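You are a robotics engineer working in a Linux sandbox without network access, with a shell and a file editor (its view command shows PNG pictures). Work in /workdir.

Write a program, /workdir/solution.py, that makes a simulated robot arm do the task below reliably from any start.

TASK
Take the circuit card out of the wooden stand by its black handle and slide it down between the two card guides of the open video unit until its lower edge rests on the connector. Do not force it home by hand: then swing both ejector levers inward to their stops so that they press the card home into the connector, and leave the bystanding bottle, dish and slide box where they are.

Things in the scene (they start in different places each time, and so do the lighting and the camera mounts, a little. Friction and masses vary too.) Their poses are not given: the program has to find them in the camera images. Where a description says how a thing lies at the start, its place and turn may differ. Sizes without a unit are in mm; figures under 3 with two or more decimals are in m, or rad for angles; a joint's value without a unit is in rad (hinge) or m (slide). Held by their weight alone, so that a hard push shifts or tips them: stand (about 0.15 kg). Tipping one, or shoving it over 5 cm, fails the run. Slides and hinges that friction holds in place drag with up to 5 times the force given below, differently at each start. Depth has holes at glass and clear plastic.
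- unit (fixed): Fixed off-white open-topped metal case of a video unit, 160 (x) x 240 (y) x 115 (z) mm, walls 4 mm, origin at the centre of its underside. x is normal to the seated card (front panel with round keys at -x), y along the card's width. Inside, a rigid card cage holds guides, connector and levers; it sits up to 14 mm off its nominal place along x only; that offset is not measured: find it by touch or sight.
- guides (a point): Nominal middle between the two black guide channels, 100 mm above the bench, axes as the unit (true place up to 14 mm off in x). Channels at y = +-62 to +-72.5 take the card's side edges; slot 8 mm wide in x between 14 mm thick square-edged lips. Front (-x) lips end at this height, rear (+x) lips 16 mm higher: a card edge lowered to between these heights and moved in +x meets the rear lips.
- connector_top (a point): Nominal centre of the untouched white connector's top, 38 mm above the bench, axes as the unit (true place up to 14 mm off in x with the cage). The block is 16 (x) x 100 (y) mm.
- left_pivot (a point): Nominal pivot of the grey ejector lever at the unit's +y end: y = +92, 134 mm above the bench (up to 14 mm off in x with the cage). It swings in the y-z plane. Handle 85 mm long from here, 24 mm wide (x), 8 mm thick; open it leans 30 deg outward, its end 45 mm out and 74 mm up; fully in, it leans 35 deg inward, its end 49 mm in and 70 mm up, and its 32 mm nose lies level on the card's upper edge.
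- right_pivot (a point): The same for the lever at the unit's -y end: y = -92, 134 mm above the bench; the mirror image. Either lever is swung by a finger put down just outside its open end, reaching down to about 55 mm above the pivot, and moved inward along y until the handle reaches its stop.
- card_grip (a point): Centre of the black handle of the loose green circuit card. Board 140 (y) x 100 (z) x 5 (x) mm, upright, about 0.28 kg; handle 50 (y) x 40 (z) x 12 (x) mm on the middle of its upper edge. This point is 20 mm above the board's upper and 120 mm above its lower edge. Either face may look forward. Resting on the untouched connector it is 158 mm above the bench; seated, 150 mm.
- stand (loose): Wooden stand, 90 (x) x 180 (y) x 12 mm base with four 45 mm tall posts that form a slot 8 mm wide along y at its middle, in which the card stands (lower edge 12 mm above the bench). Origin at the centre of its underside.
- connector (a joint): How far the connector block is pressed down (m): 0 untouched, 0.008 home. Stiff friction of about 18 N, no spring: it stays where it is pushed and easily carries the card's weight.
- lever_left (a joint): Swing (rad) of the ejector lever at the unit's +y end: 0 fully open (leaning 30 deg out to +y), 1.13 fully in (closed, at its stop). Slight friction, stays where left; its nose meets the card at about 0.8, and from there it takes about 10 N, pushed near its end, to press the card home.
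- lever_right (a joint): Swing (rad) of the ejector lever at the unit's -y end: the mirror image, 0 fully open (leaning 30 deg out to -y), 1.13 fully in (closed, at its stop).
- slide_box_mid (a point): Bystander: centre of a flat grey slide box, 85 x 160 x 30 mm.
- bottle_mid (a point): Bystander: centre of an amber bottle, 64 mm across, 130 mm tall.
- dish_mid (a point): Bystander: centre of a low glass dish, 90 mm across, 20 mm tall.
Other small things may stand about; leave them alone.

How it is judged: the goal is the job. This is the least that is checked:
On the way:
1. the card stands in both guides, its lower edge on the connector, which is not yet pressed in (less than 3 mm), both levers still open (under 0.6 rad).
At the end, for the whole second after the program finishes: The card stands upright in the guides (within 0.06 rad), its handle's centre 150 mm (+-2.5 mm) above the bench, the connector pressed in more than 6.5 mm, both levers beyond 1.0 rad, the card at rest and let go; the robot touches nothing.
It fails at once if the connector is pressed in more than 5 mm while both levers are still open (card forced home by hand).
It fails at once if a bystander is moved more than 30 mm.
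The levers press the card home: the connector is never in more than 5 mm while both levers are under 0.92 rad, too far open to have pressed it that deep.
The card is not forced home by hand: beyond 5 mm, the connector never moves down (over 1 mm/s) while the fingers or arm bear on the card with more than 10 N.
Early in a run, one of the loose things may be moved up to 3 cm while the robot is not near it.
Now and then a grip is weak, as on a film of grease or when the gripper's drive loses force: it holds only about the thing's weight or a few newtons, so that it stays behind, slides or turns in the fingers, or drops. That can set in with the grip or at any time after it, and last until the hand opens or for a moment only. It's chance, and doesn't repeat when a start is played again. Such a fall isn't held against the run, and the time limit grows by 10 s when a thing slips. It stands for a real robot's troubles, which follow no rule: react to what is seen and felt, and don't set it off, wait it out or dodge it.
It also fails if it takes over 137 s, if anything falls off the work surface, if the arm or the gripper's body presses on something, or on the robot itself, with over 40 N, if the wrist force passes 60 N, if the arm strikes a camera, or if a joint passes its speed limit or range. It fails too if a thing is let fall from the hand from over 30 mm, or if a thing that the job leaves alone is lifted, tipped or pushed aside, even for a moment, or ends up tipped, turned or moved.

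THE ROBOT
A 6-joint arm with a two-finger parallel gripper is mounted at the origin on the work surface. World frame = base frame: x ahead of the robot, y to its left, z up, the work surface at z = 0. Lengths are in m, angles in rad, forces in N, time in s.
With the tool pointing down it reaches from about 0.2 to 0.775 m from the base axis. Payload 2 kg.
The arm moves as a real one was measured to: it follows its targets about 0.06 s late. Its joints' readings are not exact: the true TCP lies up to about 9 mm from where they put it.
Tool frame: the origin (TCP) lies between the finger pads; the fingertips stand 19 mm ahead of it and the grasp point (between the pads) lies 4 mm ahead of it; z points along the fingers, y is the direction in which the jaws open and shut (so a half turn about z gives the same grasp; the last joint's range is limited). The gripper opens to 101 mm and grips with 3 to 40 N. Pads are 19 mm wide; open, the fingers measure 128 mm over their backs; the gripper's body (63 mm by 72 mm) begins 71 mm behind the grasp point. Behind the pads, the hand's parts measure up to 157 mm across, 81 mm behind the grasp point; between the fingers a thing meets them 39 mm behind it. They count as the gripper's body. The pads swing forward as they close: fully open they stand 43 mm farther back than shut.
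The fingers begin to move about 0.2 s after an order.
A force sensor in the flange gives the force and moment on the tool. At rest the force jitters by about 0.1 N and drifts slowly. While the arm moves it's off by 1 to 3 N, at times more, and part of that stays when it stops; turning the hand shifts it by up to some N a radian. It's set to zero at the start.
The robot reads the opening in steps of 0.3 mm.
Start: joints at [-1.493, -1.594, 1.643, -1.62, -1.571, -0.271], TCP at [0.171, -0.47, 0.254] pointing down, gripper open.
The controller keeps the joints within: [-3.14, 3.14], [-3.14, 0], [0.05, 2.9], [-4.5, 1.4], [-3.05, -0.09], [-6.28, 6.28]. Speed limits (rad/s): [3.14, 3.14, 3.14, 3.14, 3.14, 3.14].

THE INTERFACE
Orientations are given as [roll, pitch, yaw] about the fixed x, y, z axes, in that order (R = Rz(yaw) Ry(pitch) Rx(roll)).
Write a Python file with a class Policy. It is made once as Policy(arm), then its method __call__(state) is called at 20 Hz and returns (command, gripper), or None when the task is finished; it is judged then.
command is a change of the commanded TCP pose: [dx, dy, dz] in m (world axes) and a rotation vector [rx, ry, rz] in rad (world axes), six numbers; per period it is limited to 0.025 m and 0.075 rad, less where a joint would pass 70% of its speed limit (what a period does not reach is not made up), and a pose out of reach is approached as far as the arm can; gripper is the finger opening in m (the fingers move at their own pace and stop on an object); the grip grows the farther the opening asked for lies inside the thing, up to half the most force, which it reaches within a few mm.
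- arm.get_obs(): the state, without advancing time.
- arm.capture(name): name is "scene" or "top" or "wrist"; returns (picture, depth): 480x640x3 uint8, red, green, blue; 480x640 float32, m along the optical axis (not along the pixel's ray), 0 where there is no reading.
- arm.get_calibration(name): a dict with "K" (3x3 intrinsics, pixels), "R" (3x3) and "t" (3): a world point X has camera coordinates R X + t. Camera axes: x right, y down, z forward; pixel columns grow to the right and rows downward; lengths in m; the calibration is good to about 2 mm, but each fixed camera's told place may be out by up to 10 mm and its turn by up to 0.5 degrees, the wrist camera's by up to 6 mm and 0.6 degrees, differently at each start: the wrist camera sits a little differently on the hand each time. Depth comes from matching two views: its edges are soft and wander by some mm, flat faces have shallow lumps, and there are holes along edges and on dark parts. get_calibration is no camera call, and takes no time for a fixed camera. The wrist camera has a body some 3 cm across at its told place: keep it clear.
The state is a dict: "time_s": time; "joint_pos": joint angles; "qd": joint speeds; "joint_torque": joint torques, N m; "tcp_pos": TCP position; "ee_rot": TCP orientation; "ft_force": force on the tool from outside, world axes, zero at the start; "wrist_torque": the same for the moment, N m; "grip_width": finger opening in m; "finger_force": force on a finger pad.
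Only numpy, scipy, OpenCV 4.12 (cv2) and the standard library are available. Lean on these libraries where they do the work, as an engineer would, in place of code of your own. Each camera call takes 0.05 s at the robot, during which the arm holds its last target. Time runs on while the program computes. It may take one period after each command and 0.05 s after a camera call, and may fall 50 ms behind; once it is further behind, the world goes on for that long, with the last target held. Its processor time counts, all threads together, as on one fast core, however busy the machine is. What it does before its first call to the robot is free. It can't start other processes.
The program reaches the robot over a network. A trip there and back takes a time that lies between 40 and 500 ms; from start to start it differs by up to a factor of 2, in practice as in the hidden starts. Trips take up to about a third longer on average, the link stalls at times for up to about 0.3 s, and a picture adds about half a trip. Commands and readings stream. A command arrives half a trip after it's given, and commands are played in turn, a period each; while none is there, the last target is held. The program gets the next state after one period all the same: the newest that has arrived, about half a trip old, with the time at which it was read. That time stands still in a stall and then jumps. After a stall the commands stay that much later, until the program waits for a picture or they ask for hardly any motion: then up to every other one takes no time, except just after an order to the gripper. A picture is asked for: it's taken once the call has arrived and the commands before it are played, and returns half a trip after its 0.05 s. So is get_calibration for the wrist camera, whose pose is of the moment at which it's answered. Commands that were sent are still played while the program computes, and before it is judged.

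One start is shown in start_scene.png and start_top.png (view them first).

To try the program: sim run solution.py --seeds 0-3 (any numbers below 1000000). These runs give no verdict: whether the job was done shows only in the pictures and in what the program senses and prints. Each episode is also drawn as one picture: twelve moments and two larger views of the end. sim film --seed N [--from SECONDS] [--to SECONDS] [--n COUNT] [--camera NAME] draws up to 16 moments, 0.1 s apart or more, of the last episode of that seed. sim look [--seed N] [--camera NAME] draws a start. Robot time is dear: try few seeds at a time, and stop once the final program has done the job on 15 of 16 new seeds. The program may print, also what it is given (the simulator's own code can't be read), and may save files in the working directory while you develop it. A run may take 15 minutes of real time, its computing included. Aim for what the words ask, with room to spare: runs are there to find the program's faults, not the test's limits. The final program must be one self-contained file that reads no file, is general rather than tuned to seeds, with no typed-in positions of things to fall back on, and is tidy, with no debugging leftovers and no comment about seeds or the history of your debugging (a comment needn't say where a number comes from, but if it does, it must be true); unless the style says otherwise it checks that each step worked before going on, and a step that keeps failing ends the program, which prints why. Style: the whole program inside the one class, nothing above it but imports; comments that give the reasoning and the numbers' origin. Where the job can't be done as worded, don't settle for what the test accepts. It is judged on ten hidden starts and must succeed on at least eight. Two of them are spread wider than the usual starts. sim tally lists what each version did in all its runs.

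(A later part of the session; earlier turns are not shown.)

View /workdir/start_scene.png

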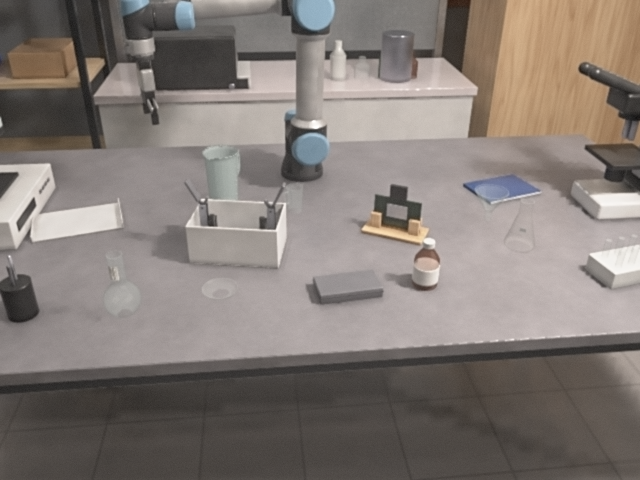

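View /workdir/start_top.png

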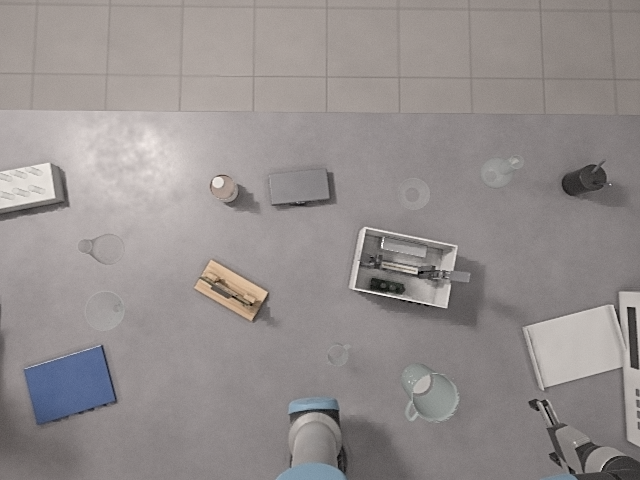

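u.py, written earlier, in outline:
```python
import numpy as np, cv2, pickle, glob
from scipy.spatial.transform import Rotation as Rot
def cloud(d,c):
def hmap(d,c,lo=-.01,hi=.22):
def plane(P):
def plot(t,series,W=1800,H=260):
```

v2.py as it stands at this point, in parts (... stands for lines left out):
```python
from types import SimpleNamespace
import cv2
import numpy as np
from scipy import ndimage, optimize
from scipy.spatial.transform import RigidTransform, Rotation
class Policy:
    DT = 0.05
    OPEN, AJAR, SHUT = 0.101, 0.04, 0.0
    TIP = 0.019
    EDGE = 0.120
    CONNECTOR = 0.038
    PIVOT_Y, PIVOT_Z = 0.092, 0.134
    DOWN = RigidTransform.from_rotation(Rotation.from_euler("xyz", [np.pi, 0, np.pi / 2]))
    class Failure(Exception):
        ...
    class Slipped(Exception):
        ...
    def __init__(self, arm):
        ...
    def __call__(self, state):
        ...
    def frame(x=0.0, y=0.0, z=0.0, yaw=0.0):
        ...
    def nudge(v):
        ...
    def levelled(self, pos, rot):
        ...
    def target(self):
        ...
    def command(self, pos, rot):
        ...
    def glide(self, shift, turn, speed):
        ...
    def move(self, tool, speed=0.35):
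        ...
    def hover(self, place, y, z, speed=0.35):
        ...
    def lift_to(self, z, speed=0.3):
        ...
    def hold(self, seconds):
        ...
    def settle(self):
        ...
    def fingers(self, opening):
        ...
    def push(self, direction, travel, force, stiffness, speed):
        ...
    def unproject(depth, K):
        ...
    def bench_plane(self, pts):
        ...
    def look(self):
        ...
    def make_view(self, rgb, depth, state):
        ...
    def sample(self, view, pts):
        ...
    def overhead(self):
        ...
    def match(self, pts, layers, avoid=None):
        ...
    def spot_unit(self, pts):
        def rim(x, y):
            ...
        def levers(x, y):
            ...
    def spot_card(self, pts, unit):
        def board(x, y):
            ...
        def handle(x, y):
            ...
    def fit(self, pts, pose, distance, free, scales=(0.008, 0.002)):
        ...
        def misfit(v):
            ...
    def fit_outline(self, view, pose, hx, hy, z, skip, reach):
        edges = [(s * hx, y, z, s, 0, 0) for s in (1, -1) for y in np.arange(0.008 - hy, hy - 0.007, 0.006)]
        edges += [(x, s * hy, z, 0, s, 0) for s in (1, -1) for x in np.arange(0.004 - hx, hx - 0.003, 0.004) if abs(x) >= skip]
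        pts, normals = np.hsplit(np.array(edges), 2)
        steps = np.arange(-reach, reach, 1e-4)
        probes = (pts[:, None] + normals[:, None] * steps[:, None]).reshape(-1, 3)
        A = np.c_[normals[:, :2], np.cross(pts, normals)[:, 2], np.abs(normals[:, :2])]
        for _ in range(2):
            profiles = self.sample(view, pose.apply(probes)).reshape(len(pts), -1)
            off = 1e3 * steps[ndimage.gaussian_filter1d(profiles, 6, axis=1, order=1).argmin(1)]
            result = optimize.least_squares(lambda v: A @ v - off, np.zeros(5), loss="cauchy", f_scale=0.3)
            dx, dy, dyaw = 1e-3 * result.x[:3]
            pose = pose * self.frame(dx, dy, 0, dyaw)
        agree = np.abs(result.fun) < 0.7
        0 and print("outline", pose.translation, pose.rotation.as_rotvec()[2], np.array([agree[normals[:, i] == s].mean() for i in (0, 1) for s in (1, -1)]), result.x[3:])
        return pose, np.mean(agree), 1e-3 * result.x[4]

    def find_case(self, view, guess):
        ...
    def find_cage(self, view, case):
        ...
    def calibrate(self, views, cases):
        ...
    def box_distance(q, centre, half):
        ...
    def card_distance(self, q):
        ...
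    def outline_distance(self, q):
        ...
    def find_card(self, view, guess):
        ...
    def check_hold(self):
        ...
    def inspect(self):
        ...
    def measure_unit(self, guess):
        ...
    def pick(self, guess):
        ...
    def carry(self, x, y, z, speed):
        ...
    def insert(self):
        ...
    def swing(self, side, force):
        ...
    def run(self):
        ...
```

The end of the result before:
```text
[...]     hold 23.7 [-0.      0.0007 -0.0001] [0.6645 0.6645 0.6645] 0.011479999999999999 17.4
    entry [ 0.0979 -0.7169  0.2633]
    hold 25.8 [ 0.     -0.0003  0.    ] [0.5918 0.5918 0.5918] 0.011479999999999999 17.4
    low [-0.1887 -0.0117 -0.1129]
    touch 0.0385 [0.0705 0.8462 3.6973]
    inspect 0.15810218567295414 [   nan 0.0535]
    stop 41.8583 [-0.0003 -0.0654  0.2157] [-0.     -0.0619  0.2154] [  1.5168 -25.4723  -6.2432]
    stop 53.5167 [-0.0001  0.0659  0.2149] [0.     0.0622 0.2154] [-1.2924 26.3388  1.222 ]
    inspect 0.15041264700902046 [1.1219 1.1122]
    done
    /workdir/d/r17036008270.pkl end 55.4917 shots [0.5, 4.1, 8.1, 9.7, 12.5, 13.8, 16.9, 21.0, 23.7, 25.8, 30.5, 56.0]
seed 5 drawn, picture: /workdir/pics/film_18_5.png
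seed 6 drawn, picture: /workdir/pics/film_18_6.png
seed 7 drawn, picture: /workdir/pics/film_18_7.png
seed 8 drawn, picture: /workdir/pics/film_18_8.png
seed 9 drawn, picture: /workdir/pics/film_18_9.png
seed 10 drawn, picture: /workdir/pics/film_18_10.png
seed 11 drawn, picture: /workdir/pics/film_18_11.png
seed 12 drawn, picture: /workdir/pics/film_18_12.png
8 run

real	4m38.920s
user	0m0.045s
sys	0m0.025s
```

```bash
cd /workdir; python3 -c "
from u import *
r=[]
for f in ['d/r16810852509.pkl','d/r17038866594.pkl','d/r17041907168.pkl']:
  s=pickle.load(open(f,'rb'))['shots'][0]
  r.append(cv2.resize(np.hstack([s['rgb'][130:,130:,::-1],hmap(s['depth'],s['cal'])[130:,130:]]),None,fx=1.7,fy=1.7,interpolation=0))
cv2.imwrite('m2.png',np.vstack(r))
logplot('d/r17038866594.pkl',36,67)
import glob
for f in sorted(glob.glob('d/r1[67]*')):
  try: L=pickle.load(open(f,'rb'))['log']
  except: continue
  ff=np.array([l[0]['finger_force'] for l in L]); print(f,[round(x,1) for x in ff[ff>0][[0,1,2,3,4,5,10,20,-5]]] if ff.max()>0 else '')
"
```

View /workdir/m2.png

View /workdir/m.png

```text
d/r16288461575.pkl [np.float64(18.7), np.float64(19.3), np.float64(19.5), np.float64(19.5), np.float64(19.4), np.float64(19.5), np.float64(19.5), np.float64(17.2), np.float64(10.3)]
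d/r16292987755.pkl [np.float64(18.5), np.float64(18.8), np.float64(18.7), np.float64(18.7), np.float64(18.7), np.float64(18.7), np.float64(18.7), np.float64(18.1), np.float64(10.9)]
d/r16810852509.pkl 
d/r16892007071.pkl [np.float64(18.4), np.float64(18.4), np.float64(18.4), np.float64(18.4), np.float64(18.4), np.float64(18.4), np.float64(17.7), np.float64(17.7), np.float64(12.8)]
d/r16897527119.pkl [np.float64(17.7), np.float64(17.7), np.float64(17.7), np.float64(17.7), np.float64(17.7), np.float64(17.7), np.float64(17.3), np.float64(17.3), np.float64(13.5)]
d/r16909376061.pkl [np.float64(18.0), np.float64(18.0), np.float64(18.0), np.float64(18.0), np.float64(18.0), np.float64(18.0), np.float64(18.0), np.float64(17.4), np.float64(10.4)]
d/r16967321424.pkl [np.float64(18.0), np.float64(18.0), np.float64(18.0), np.float64(18.0), np.float64(18.0), np.float64(18.0), np.float64(17.5), np.float64(17.4), np.float64(15.4)]
d/r17036008270.pkl [np.float64(17.9), np.float64(17.9), np.float64(17.9), np.float64(17.9), np.float64(17.9), np.float64(17.9), np.float64(17.4), np.float64(17.4), np.float64(11.1)]
d/r17038866594.pkl [np.float64(18.0), np.float64(18.0), np.float64(18.0), np.float64(18.0), np.float64(18.0), np.float64(18.0), np.float64(17.4), np.float64(17.4), np.float64(10.5)]
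d/r17041907168.pkl [np.float64(17.9), np.float64(17.9), np.float64(17.9), np.float64(17.9), np.float64(17.9), np.float64(17.9), np.float64(17.4), np.float64(17.4), np.float64(10.0)]
```

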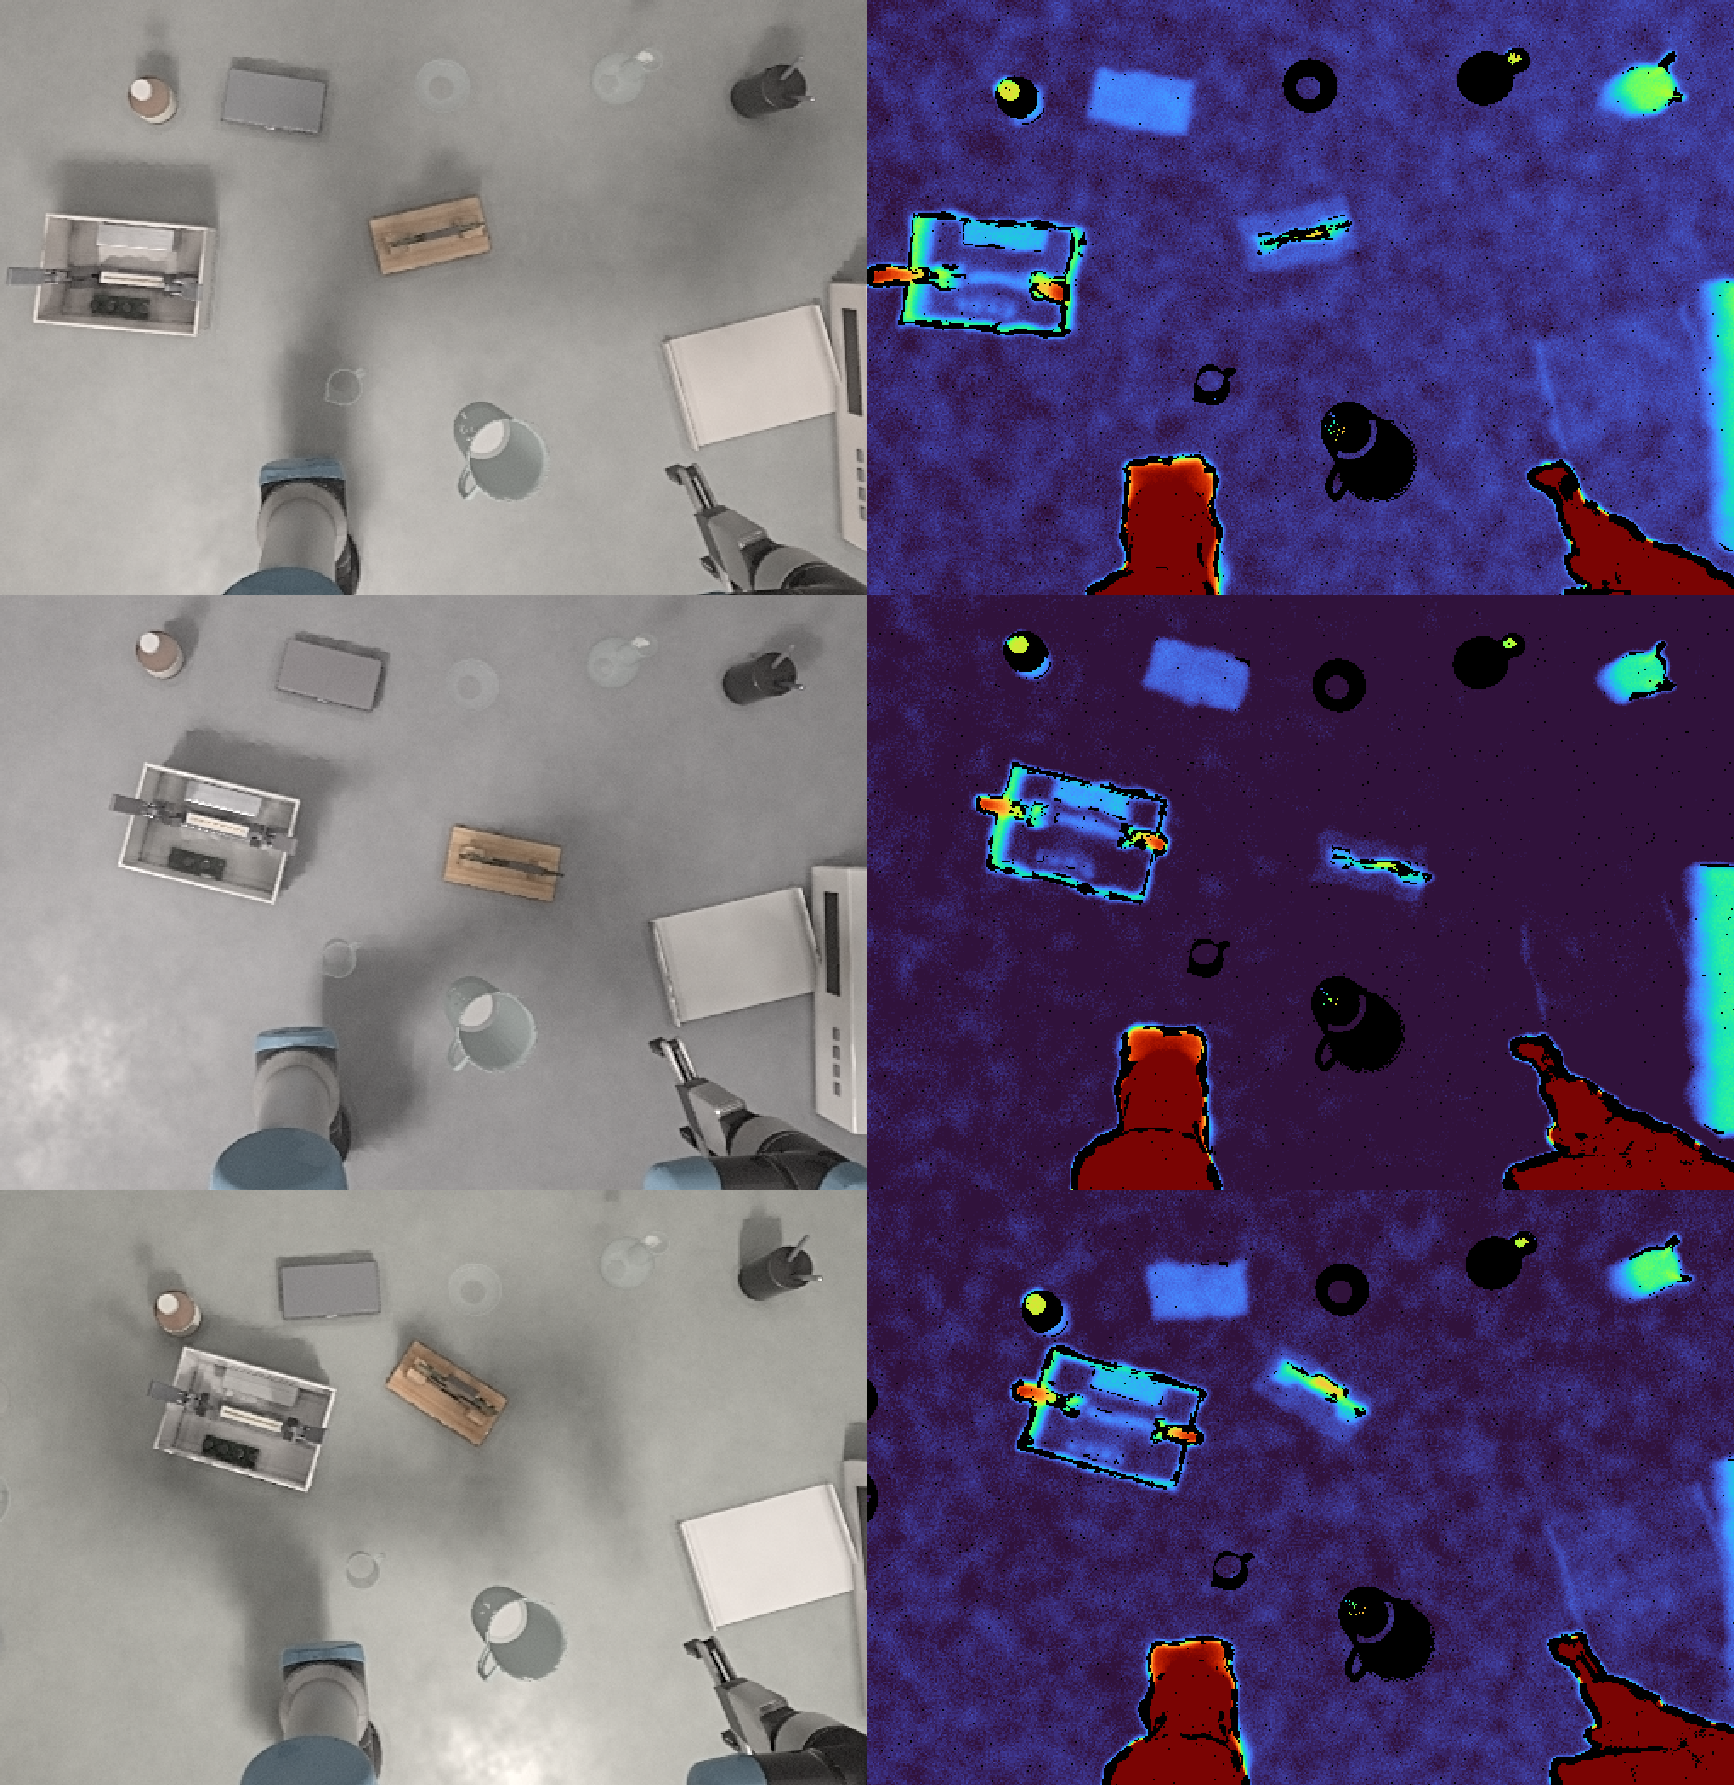

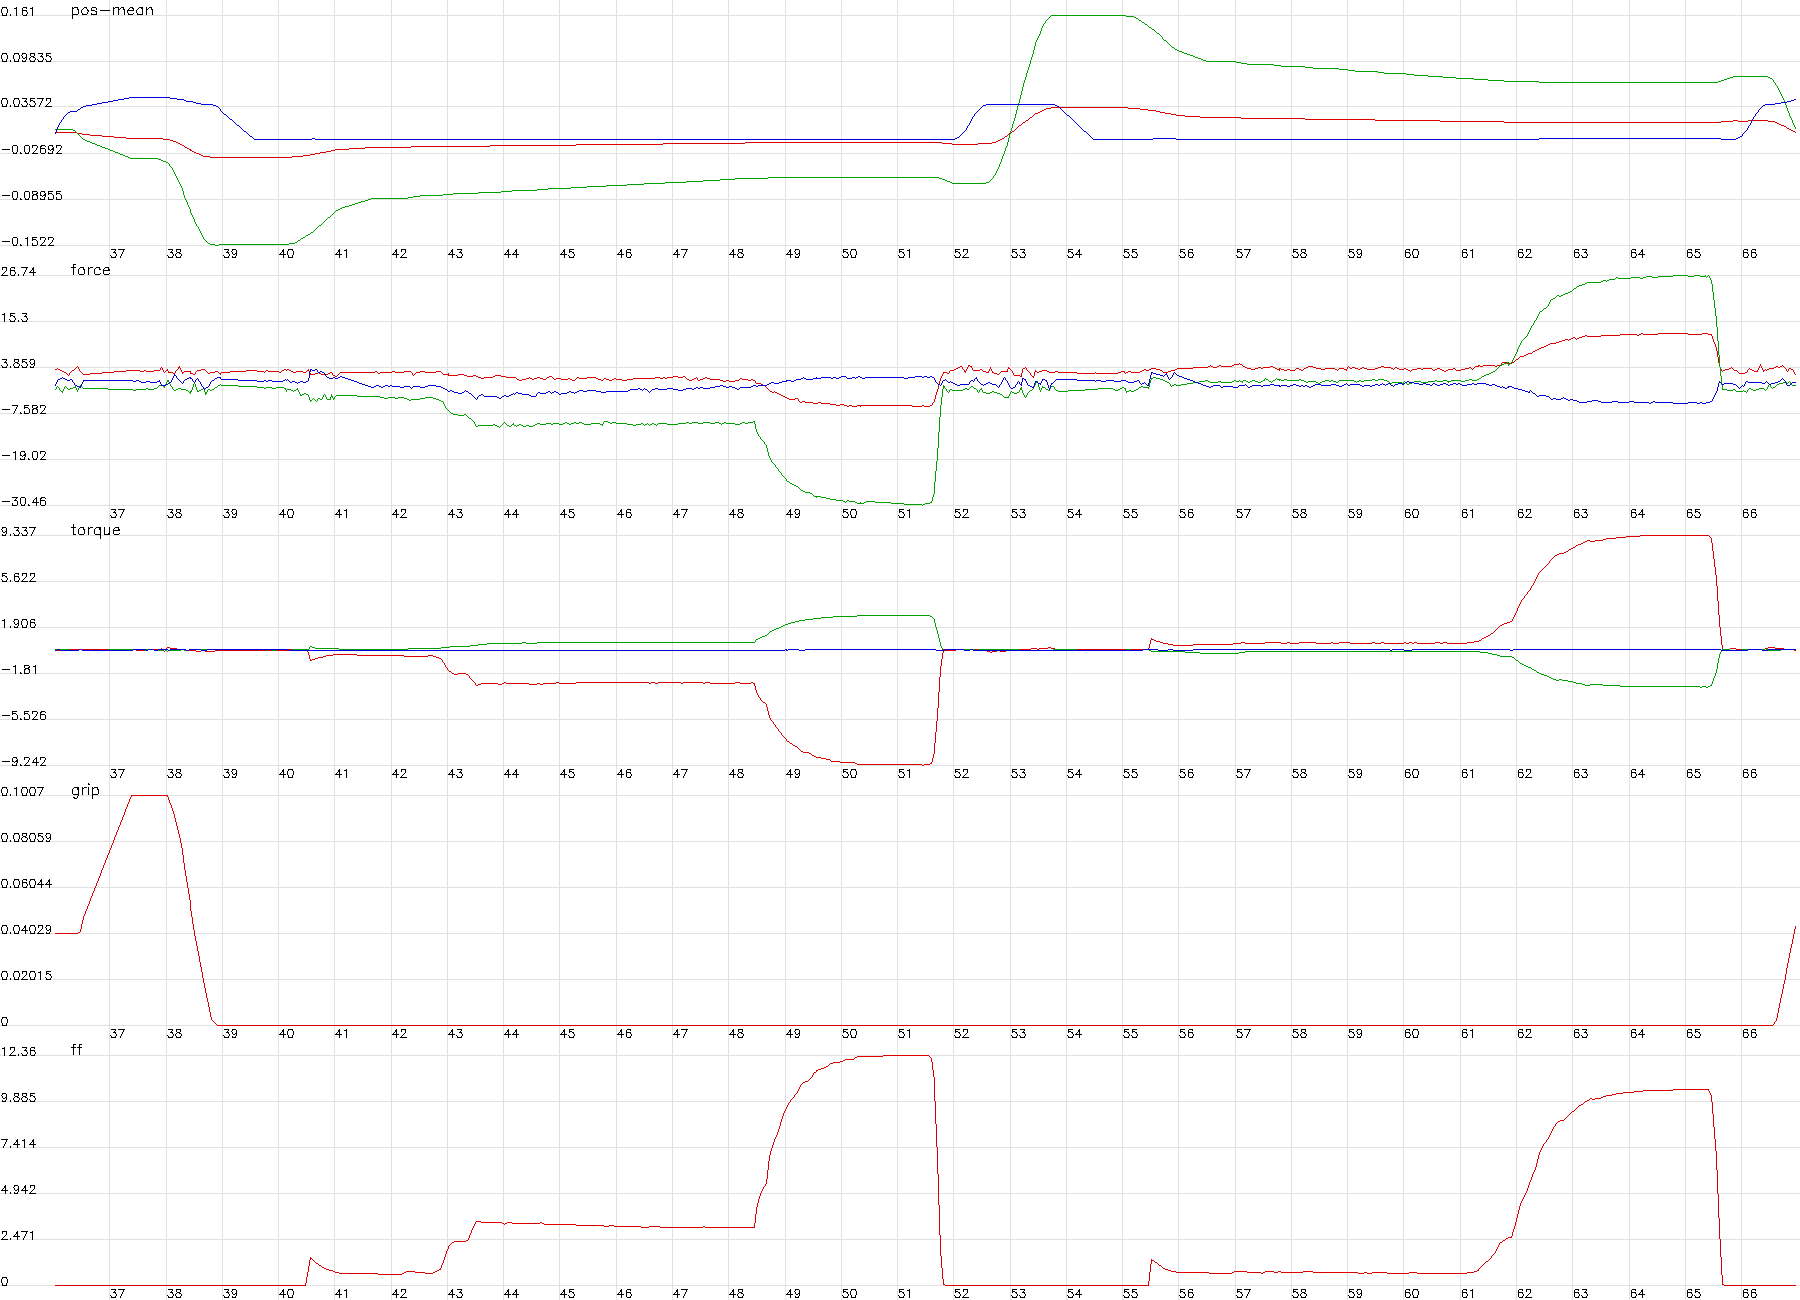

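```bash
cd /workdir; cat > drop.txt <<'E'

_B2 = Policy
class Policy(_B2):
    def insert(self):
        k = int(np.random.default_rng().integers(1000)); import os
        n = len([f for f in os.listdir('/workdir/d') if f.startswith('tok')]); open('/workdir/d/tok%d_%d' % (n, k), 'w')
        frac = [0.15, 0.45, 0.58, 0.72][n % 4]
        def g():
            yield from self.lift_to(0.365)
            yield from self.carry(-0.0025, 0, 0.24, 0.35)
            yield from self.carry(-0.0025, 0, 0.2, 0.2)
        print('frac', frac)
        for i, c in enumerate(g()):
            if i == int(frac * 70): self.grip = 0.016
            yield c
        yield from self.hold(1)
        raise self.Slipped('left')
E
cat v2.py drop.txt wrap.txt > dev.py; time sim run dev.py --seeds 1-4 > o.txt; grep -e seed -e frac -e pkl -e peaks o.txt
```

```text
seed 1: ran (27.26 s, 0.57 s of it while the program computed)
  peaks (forces smoothed over 0.04 s; joint_speed as a share of its limit): {'wrist_N': 5.96, 'joint_speed': 0.43}
    frac 0.15
    /workdir/d/r17222760495.pkl end 25.3333 shots [0.6, 3.8, 7.9, 9.4, 12.7, 14.0, 17.1, 23.7, 25.8]
seed 2: ran (29.45 s, 0.48 s of it while the program computed)
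  peaks (forces smoothed over 0.04 s; joint_speed as a share of its limit): {'wrist_N': 5.6, 'joint_speed': 0.44}
    frac 0.58
    /workdir/d/r17232340494.pkl end 27.4167 shots [0.6, 5.4, 9.4, 10.9, 13.6, 15.0, 18.1, 24.1, 28.0]
seed 3: ran (35.16 s, 0.51 s of it while the program computed)
  peaks (forces smoothed over 0.04 s; joint_speed as a share of its limit): {'wrist_N': 4.84, 'joint_speed': 0.44}
    frac 0.72
    /workdir/d/r17244484418.pkl end 33.1167 shots [0.6, 4.1, 8.3, 9.8, 12.4, 13.7, 17.0, 20.6, 22.0, 25.2, 31.2, 33.7]
seed 4: ran (32.9 s, 0.43 s of it while the program computed)
  peaks (forces smoothed over 0.04 s; joint_speed as a share of its limit): {'wrist_N': 4.47, 'joint_speed': 0.44}
    frac 0.45
    /workdir/d/r17231224324.pkl end 30.6917 shots [0.8, 6.0, 10.3, 12.0, 15.5, 17.0, 20.4, 27.2, 31.4]
seed 1 drawn, picture: /workdir/pics/film_22_1.png
seed 2 drawn, picture: /workdir/pics/film_22_2.png
seed 3 drawn, picture: /workdir/pics/film_22_3.png
seed 4 drawn, picture: /workdir/pics/film_22_4.png

real	1m56.020s
user	0m0.057s
sys	0m0.012s
```

```bash
cd /workdir; python3 -c "
from u import *
r=[]
for f in sorted(glob.glob('d/r172*')):
  s=pickle.load(open(f,'rb'))['shots'][-1]
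  r.append(cv2.resize(np.hstack([s['rgb'][130:380,160:500,::-1],hmap(s['depth'],s['cal'])[130:380,160:500]]),None,fx=2,fy=2,interpolation=0))
cv2.imwrite('m2.png',np.vstack(r))"; grep SLIP o.txt
```

View /workdir/m2.png

```text
    SLIP 22.0333 left
    SLIP 22.4333 left
    SLIP 17.7833 the card slid in the fingers as it was lifted
    SLIP 29.425 left
    SLIP 25.2417 left
```

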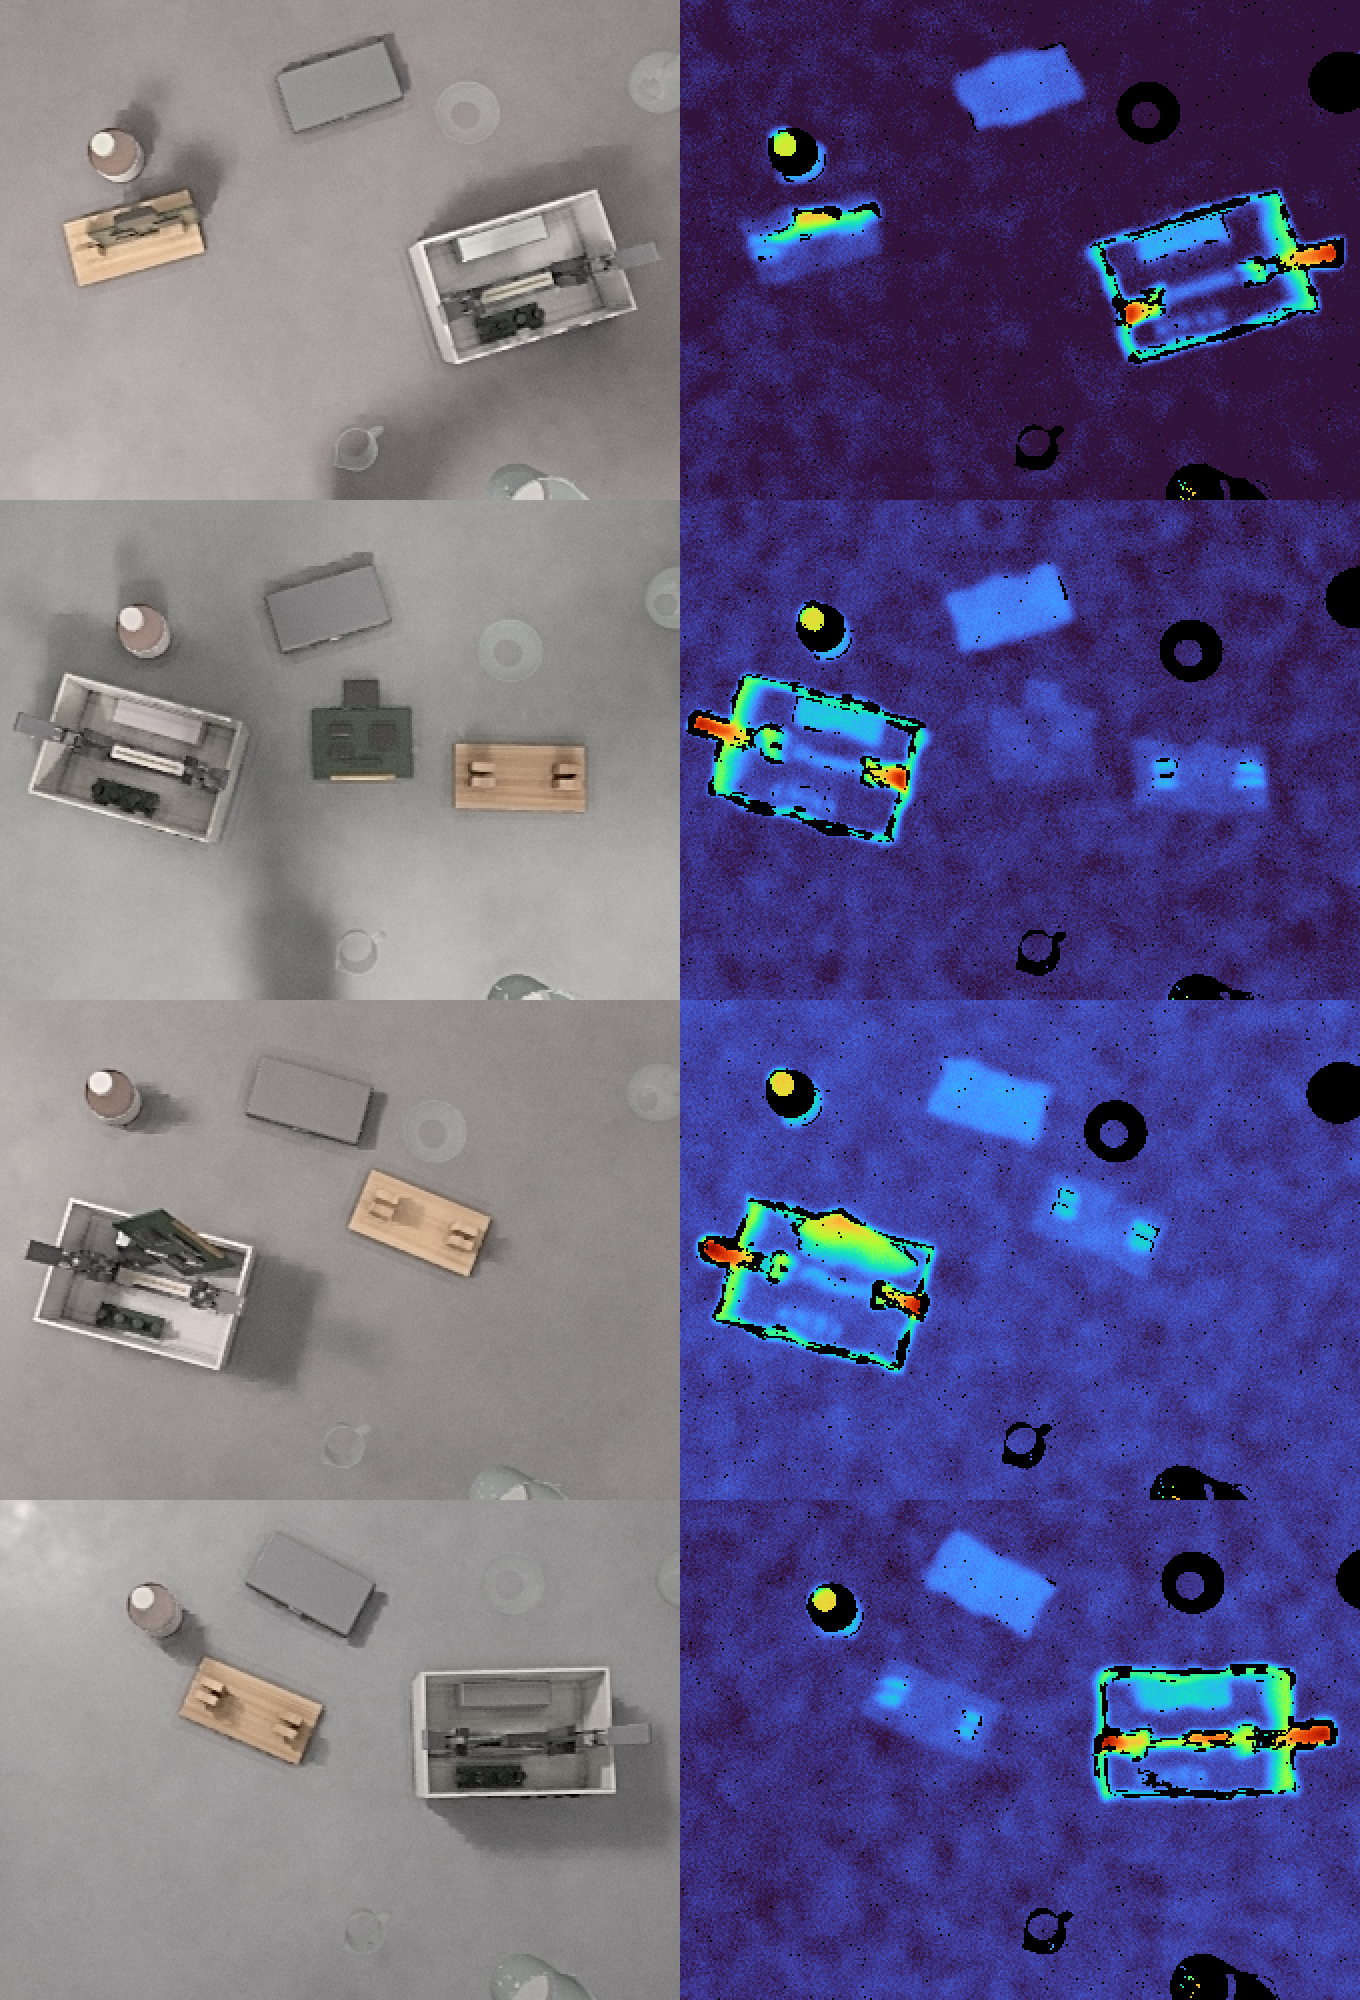

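```bash
cd /workdir; rm -f d/tok*; cat > t4.py <<'E'
from u import *
import v2, io, contextlib
from scipy.spatial.transform import RigidTransform as RT
src=open('v2.py').read().replace('0 and print("outline"','print("outline"');ns={};exec(src,ns)
p=ns['Policy'](None)
def load(s):
    for k,v in s['attrs'].items():
        if isinstance(v,np.ndarray) and v.shape==(4,4): v=RT.from_matrix(v)
        elif k in('rot','tilt'): v=Rot.from_matrix(v)
        setattr(p,k,v)
    return p.make_view(s['rgb'],s['depth'],s['st'])
ims=[]
for f in sorted(glob.glob('d/r1[67]*'))[2:]:
    S=pickle.load(open(f,'rb'))['shots'];print(f)
    for i in (1,2,3):
        v=load(S[i]);y=(v.tool.rotation.as_euler('xyz')[2]+np.pi)%np.pi-np.pi/2
        p.find_case(v,p.frame(*v.tool.translation[:2],0,y))
    ims.append(S[3]['rgb'][:400,190:510,::-1])
cv2.imwrite('m.png',np.vstack([np.hstack(ims[i:i+6]) for i in (0,6)]))
E
python3 t4.py
```

View /workdir/m.png

```text
d/r16810852509.pkl
outline [0.4547 0.285  0.    ] -0.07618650583885035 [1.     1.     0.9545 1.    ] [-0.2598 -0.8428]
outline [0.4593 0.2861 0.    ] -0.07553676245217537 [1.     1.     1.     0.8182] [-0.2386 -0.7344]
outline [0.4575 0.2855 0.    ] -0.07736843473110634 [1. 1. 1. 1.] [0.2321 0.1327]
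d/r16892007071.pkl
outline [ 0.4285 -0.0899  0.    ] -0.16205932614211724 [1. 1. 1. 1.] [-0.1731 -0.4821]
outline [ 0.4266 -0.0894  0.    ] -0.16118486678424646 [1. 1. 1. 1.] [-0.1271 -0.6115]
outline [ 0.4281 -0.0899  0.    ] -0.1671496927372962 [1. 1. 1. 1.] [0.1577 0.0001]
d/r16897527119.pkl
outline [ 0.4183 -0.3034  0.    ] -0.13568327392134966 [1. 1. 1. 1.] [-0.0743 -0.3899]
outline [ 0.4238 -0.2967  0.    ] -0.1356803966182884 [1. 1. 1. 1.] [-0.049  -0.3412]
outline [ 0.4215 -0.3007  0.    ] -0.13119607218035148 [1.     1.     0.9545 1.    ] [ 0.145  -0.0206]
d/r16909376061.pkl
outline [0.3893 0.3409 0.    ] 0.16582913739893776 [1. 1. 1. 1.] [ 0.25   -0.0645]
outline [0.3876 0.3374 0.    ] 0.16584176512992052 [1. 1. 1. 1.] [0.1758 0.0961]
outline [0.3889 0.3395 0.    ] 0.17071835060405322 [1. 1. 1. 1.] [0.1305 0.0573]
d/r16967321424.pkl
outline [ 0.4431 -0.2087  0.    ] 0.1638511026357034 [1. 1. 1. 1.] [0.2132 0.1071]
outline [ 0.4493 -0.207   0.    ] 0.16448849079440478 [1. 1. 1. 1.] [0.2268 0.1805]
outline [ 0.4466 -0.2082  0.    ] 0.16411419601629737 [1. 1. 1. 1.] [ 0.105  -0.0572]
d/r17036008270.pkl
outline [ 0.5098 -0.2483  0.    ] -0.19919883502112942 [1. 1. 1. 1.] [-0.0441 -0.2961]
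outline [ 0.5108 -0.2434  0.    ] -0.19873433953842143 [1. 1. 1. 1.] [-0.0696 -0.3979]
outline [ 0.5107 -0.2464  0.    ] -0.1952847921051636 [1. 1. 1. 1.] [ 0.0984 -0.0189]
d/r17038866594.pkl
outline [0.4839 0.1572 0.    ] -0.21160148846993204 [1. 1. 1. 1.] [0.6368 0.5777]
outline [0.4754 0.1503 0.    ] -0.21180744058544854 [1.     1.     1.     0.8182] [0.6618 0.5439]
outline [0.4803 0.1536 0.    ] -0.21262571805909034 [1.     1.     0.9545 0.8182] [0.2262 0.0198]
d/r17041907168.pkl
outline [0.5223 0.1327 0.    ] -0.2850331227309847 [1. 1. 1. 1.] [-0.3084 -0.8173]
outline [0.5248 0.1225 0.    ] -0.2851708486197671 [1. 1. 1. 1.] [-0.4039 -0.8093]
outline [0.5242 0.1274 0.    ] -0.28582279495907076 [1. 1. 1. 1.] [0.0741 0.0395]
d/r17222760495.pkl
outline [ 0.5085 -0.267   0.    ] 0.2687935612255653 [1. 1. 1. 1.] [0.3168 0.1898]
outline [ 0.5033 -0.2739  0.    ] 0.26858375666361023 [1. 1. 1. 1.] [0.3818 0.2185]
outline [ 0.5062 -0.2707  0.    ] 0.26711059783627916 [1. 1. 1. 1.] [ 0.1873 -0.1275]
d/r17231224324.pkl
outline [0.5363 0.2434 0.    ] -0.24975281475545938 [1. 1. 1. 1.] [0.8005 0.8851]
outline [0.5377 0.242  0.    ] -0.2499181517405488 [0.9737 0.7368 1.     1.    ] [0.776  0.8269]
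outline [0.5376 0.2426 0.    ] -0.2553572977282388 [1.     0.6842 1.     0.6818] [0.1627 0.1   ]
d/r17232340494.pkl
outline [0.495  0.2149 0.    ] -0.2509301949103057 [1. 1. 1. 1.] [ 0.0444 -0.1792]
outline [0.4958 0.2051 0.    ] -0.250881175395468 [1. 1. 1. 1.] [ 0.1234 -0.0046]
outline [0.4961 0.2101 0.    ] -0.24625556330991497 [1. 1. 1. 1.] [ 0.1021 -0.191 ]
d/r17244484418.pkl
outline [ 0.5519 -0.2386  0.    ] 0.04550073712982907 [1. 1. 1. 1.] [-0.349  -0.6974]
outline [ 0.5529 -0.2365  0.    ] 0.046489215474506206 [1. 1. 1. 1.] [-0.259  -0.7749]
outline [ 0.5529 -0.2379  0.    ] 0.0469215037663171 [1. 1. 1. 1.] [ 0.1825 -0.0021]
```

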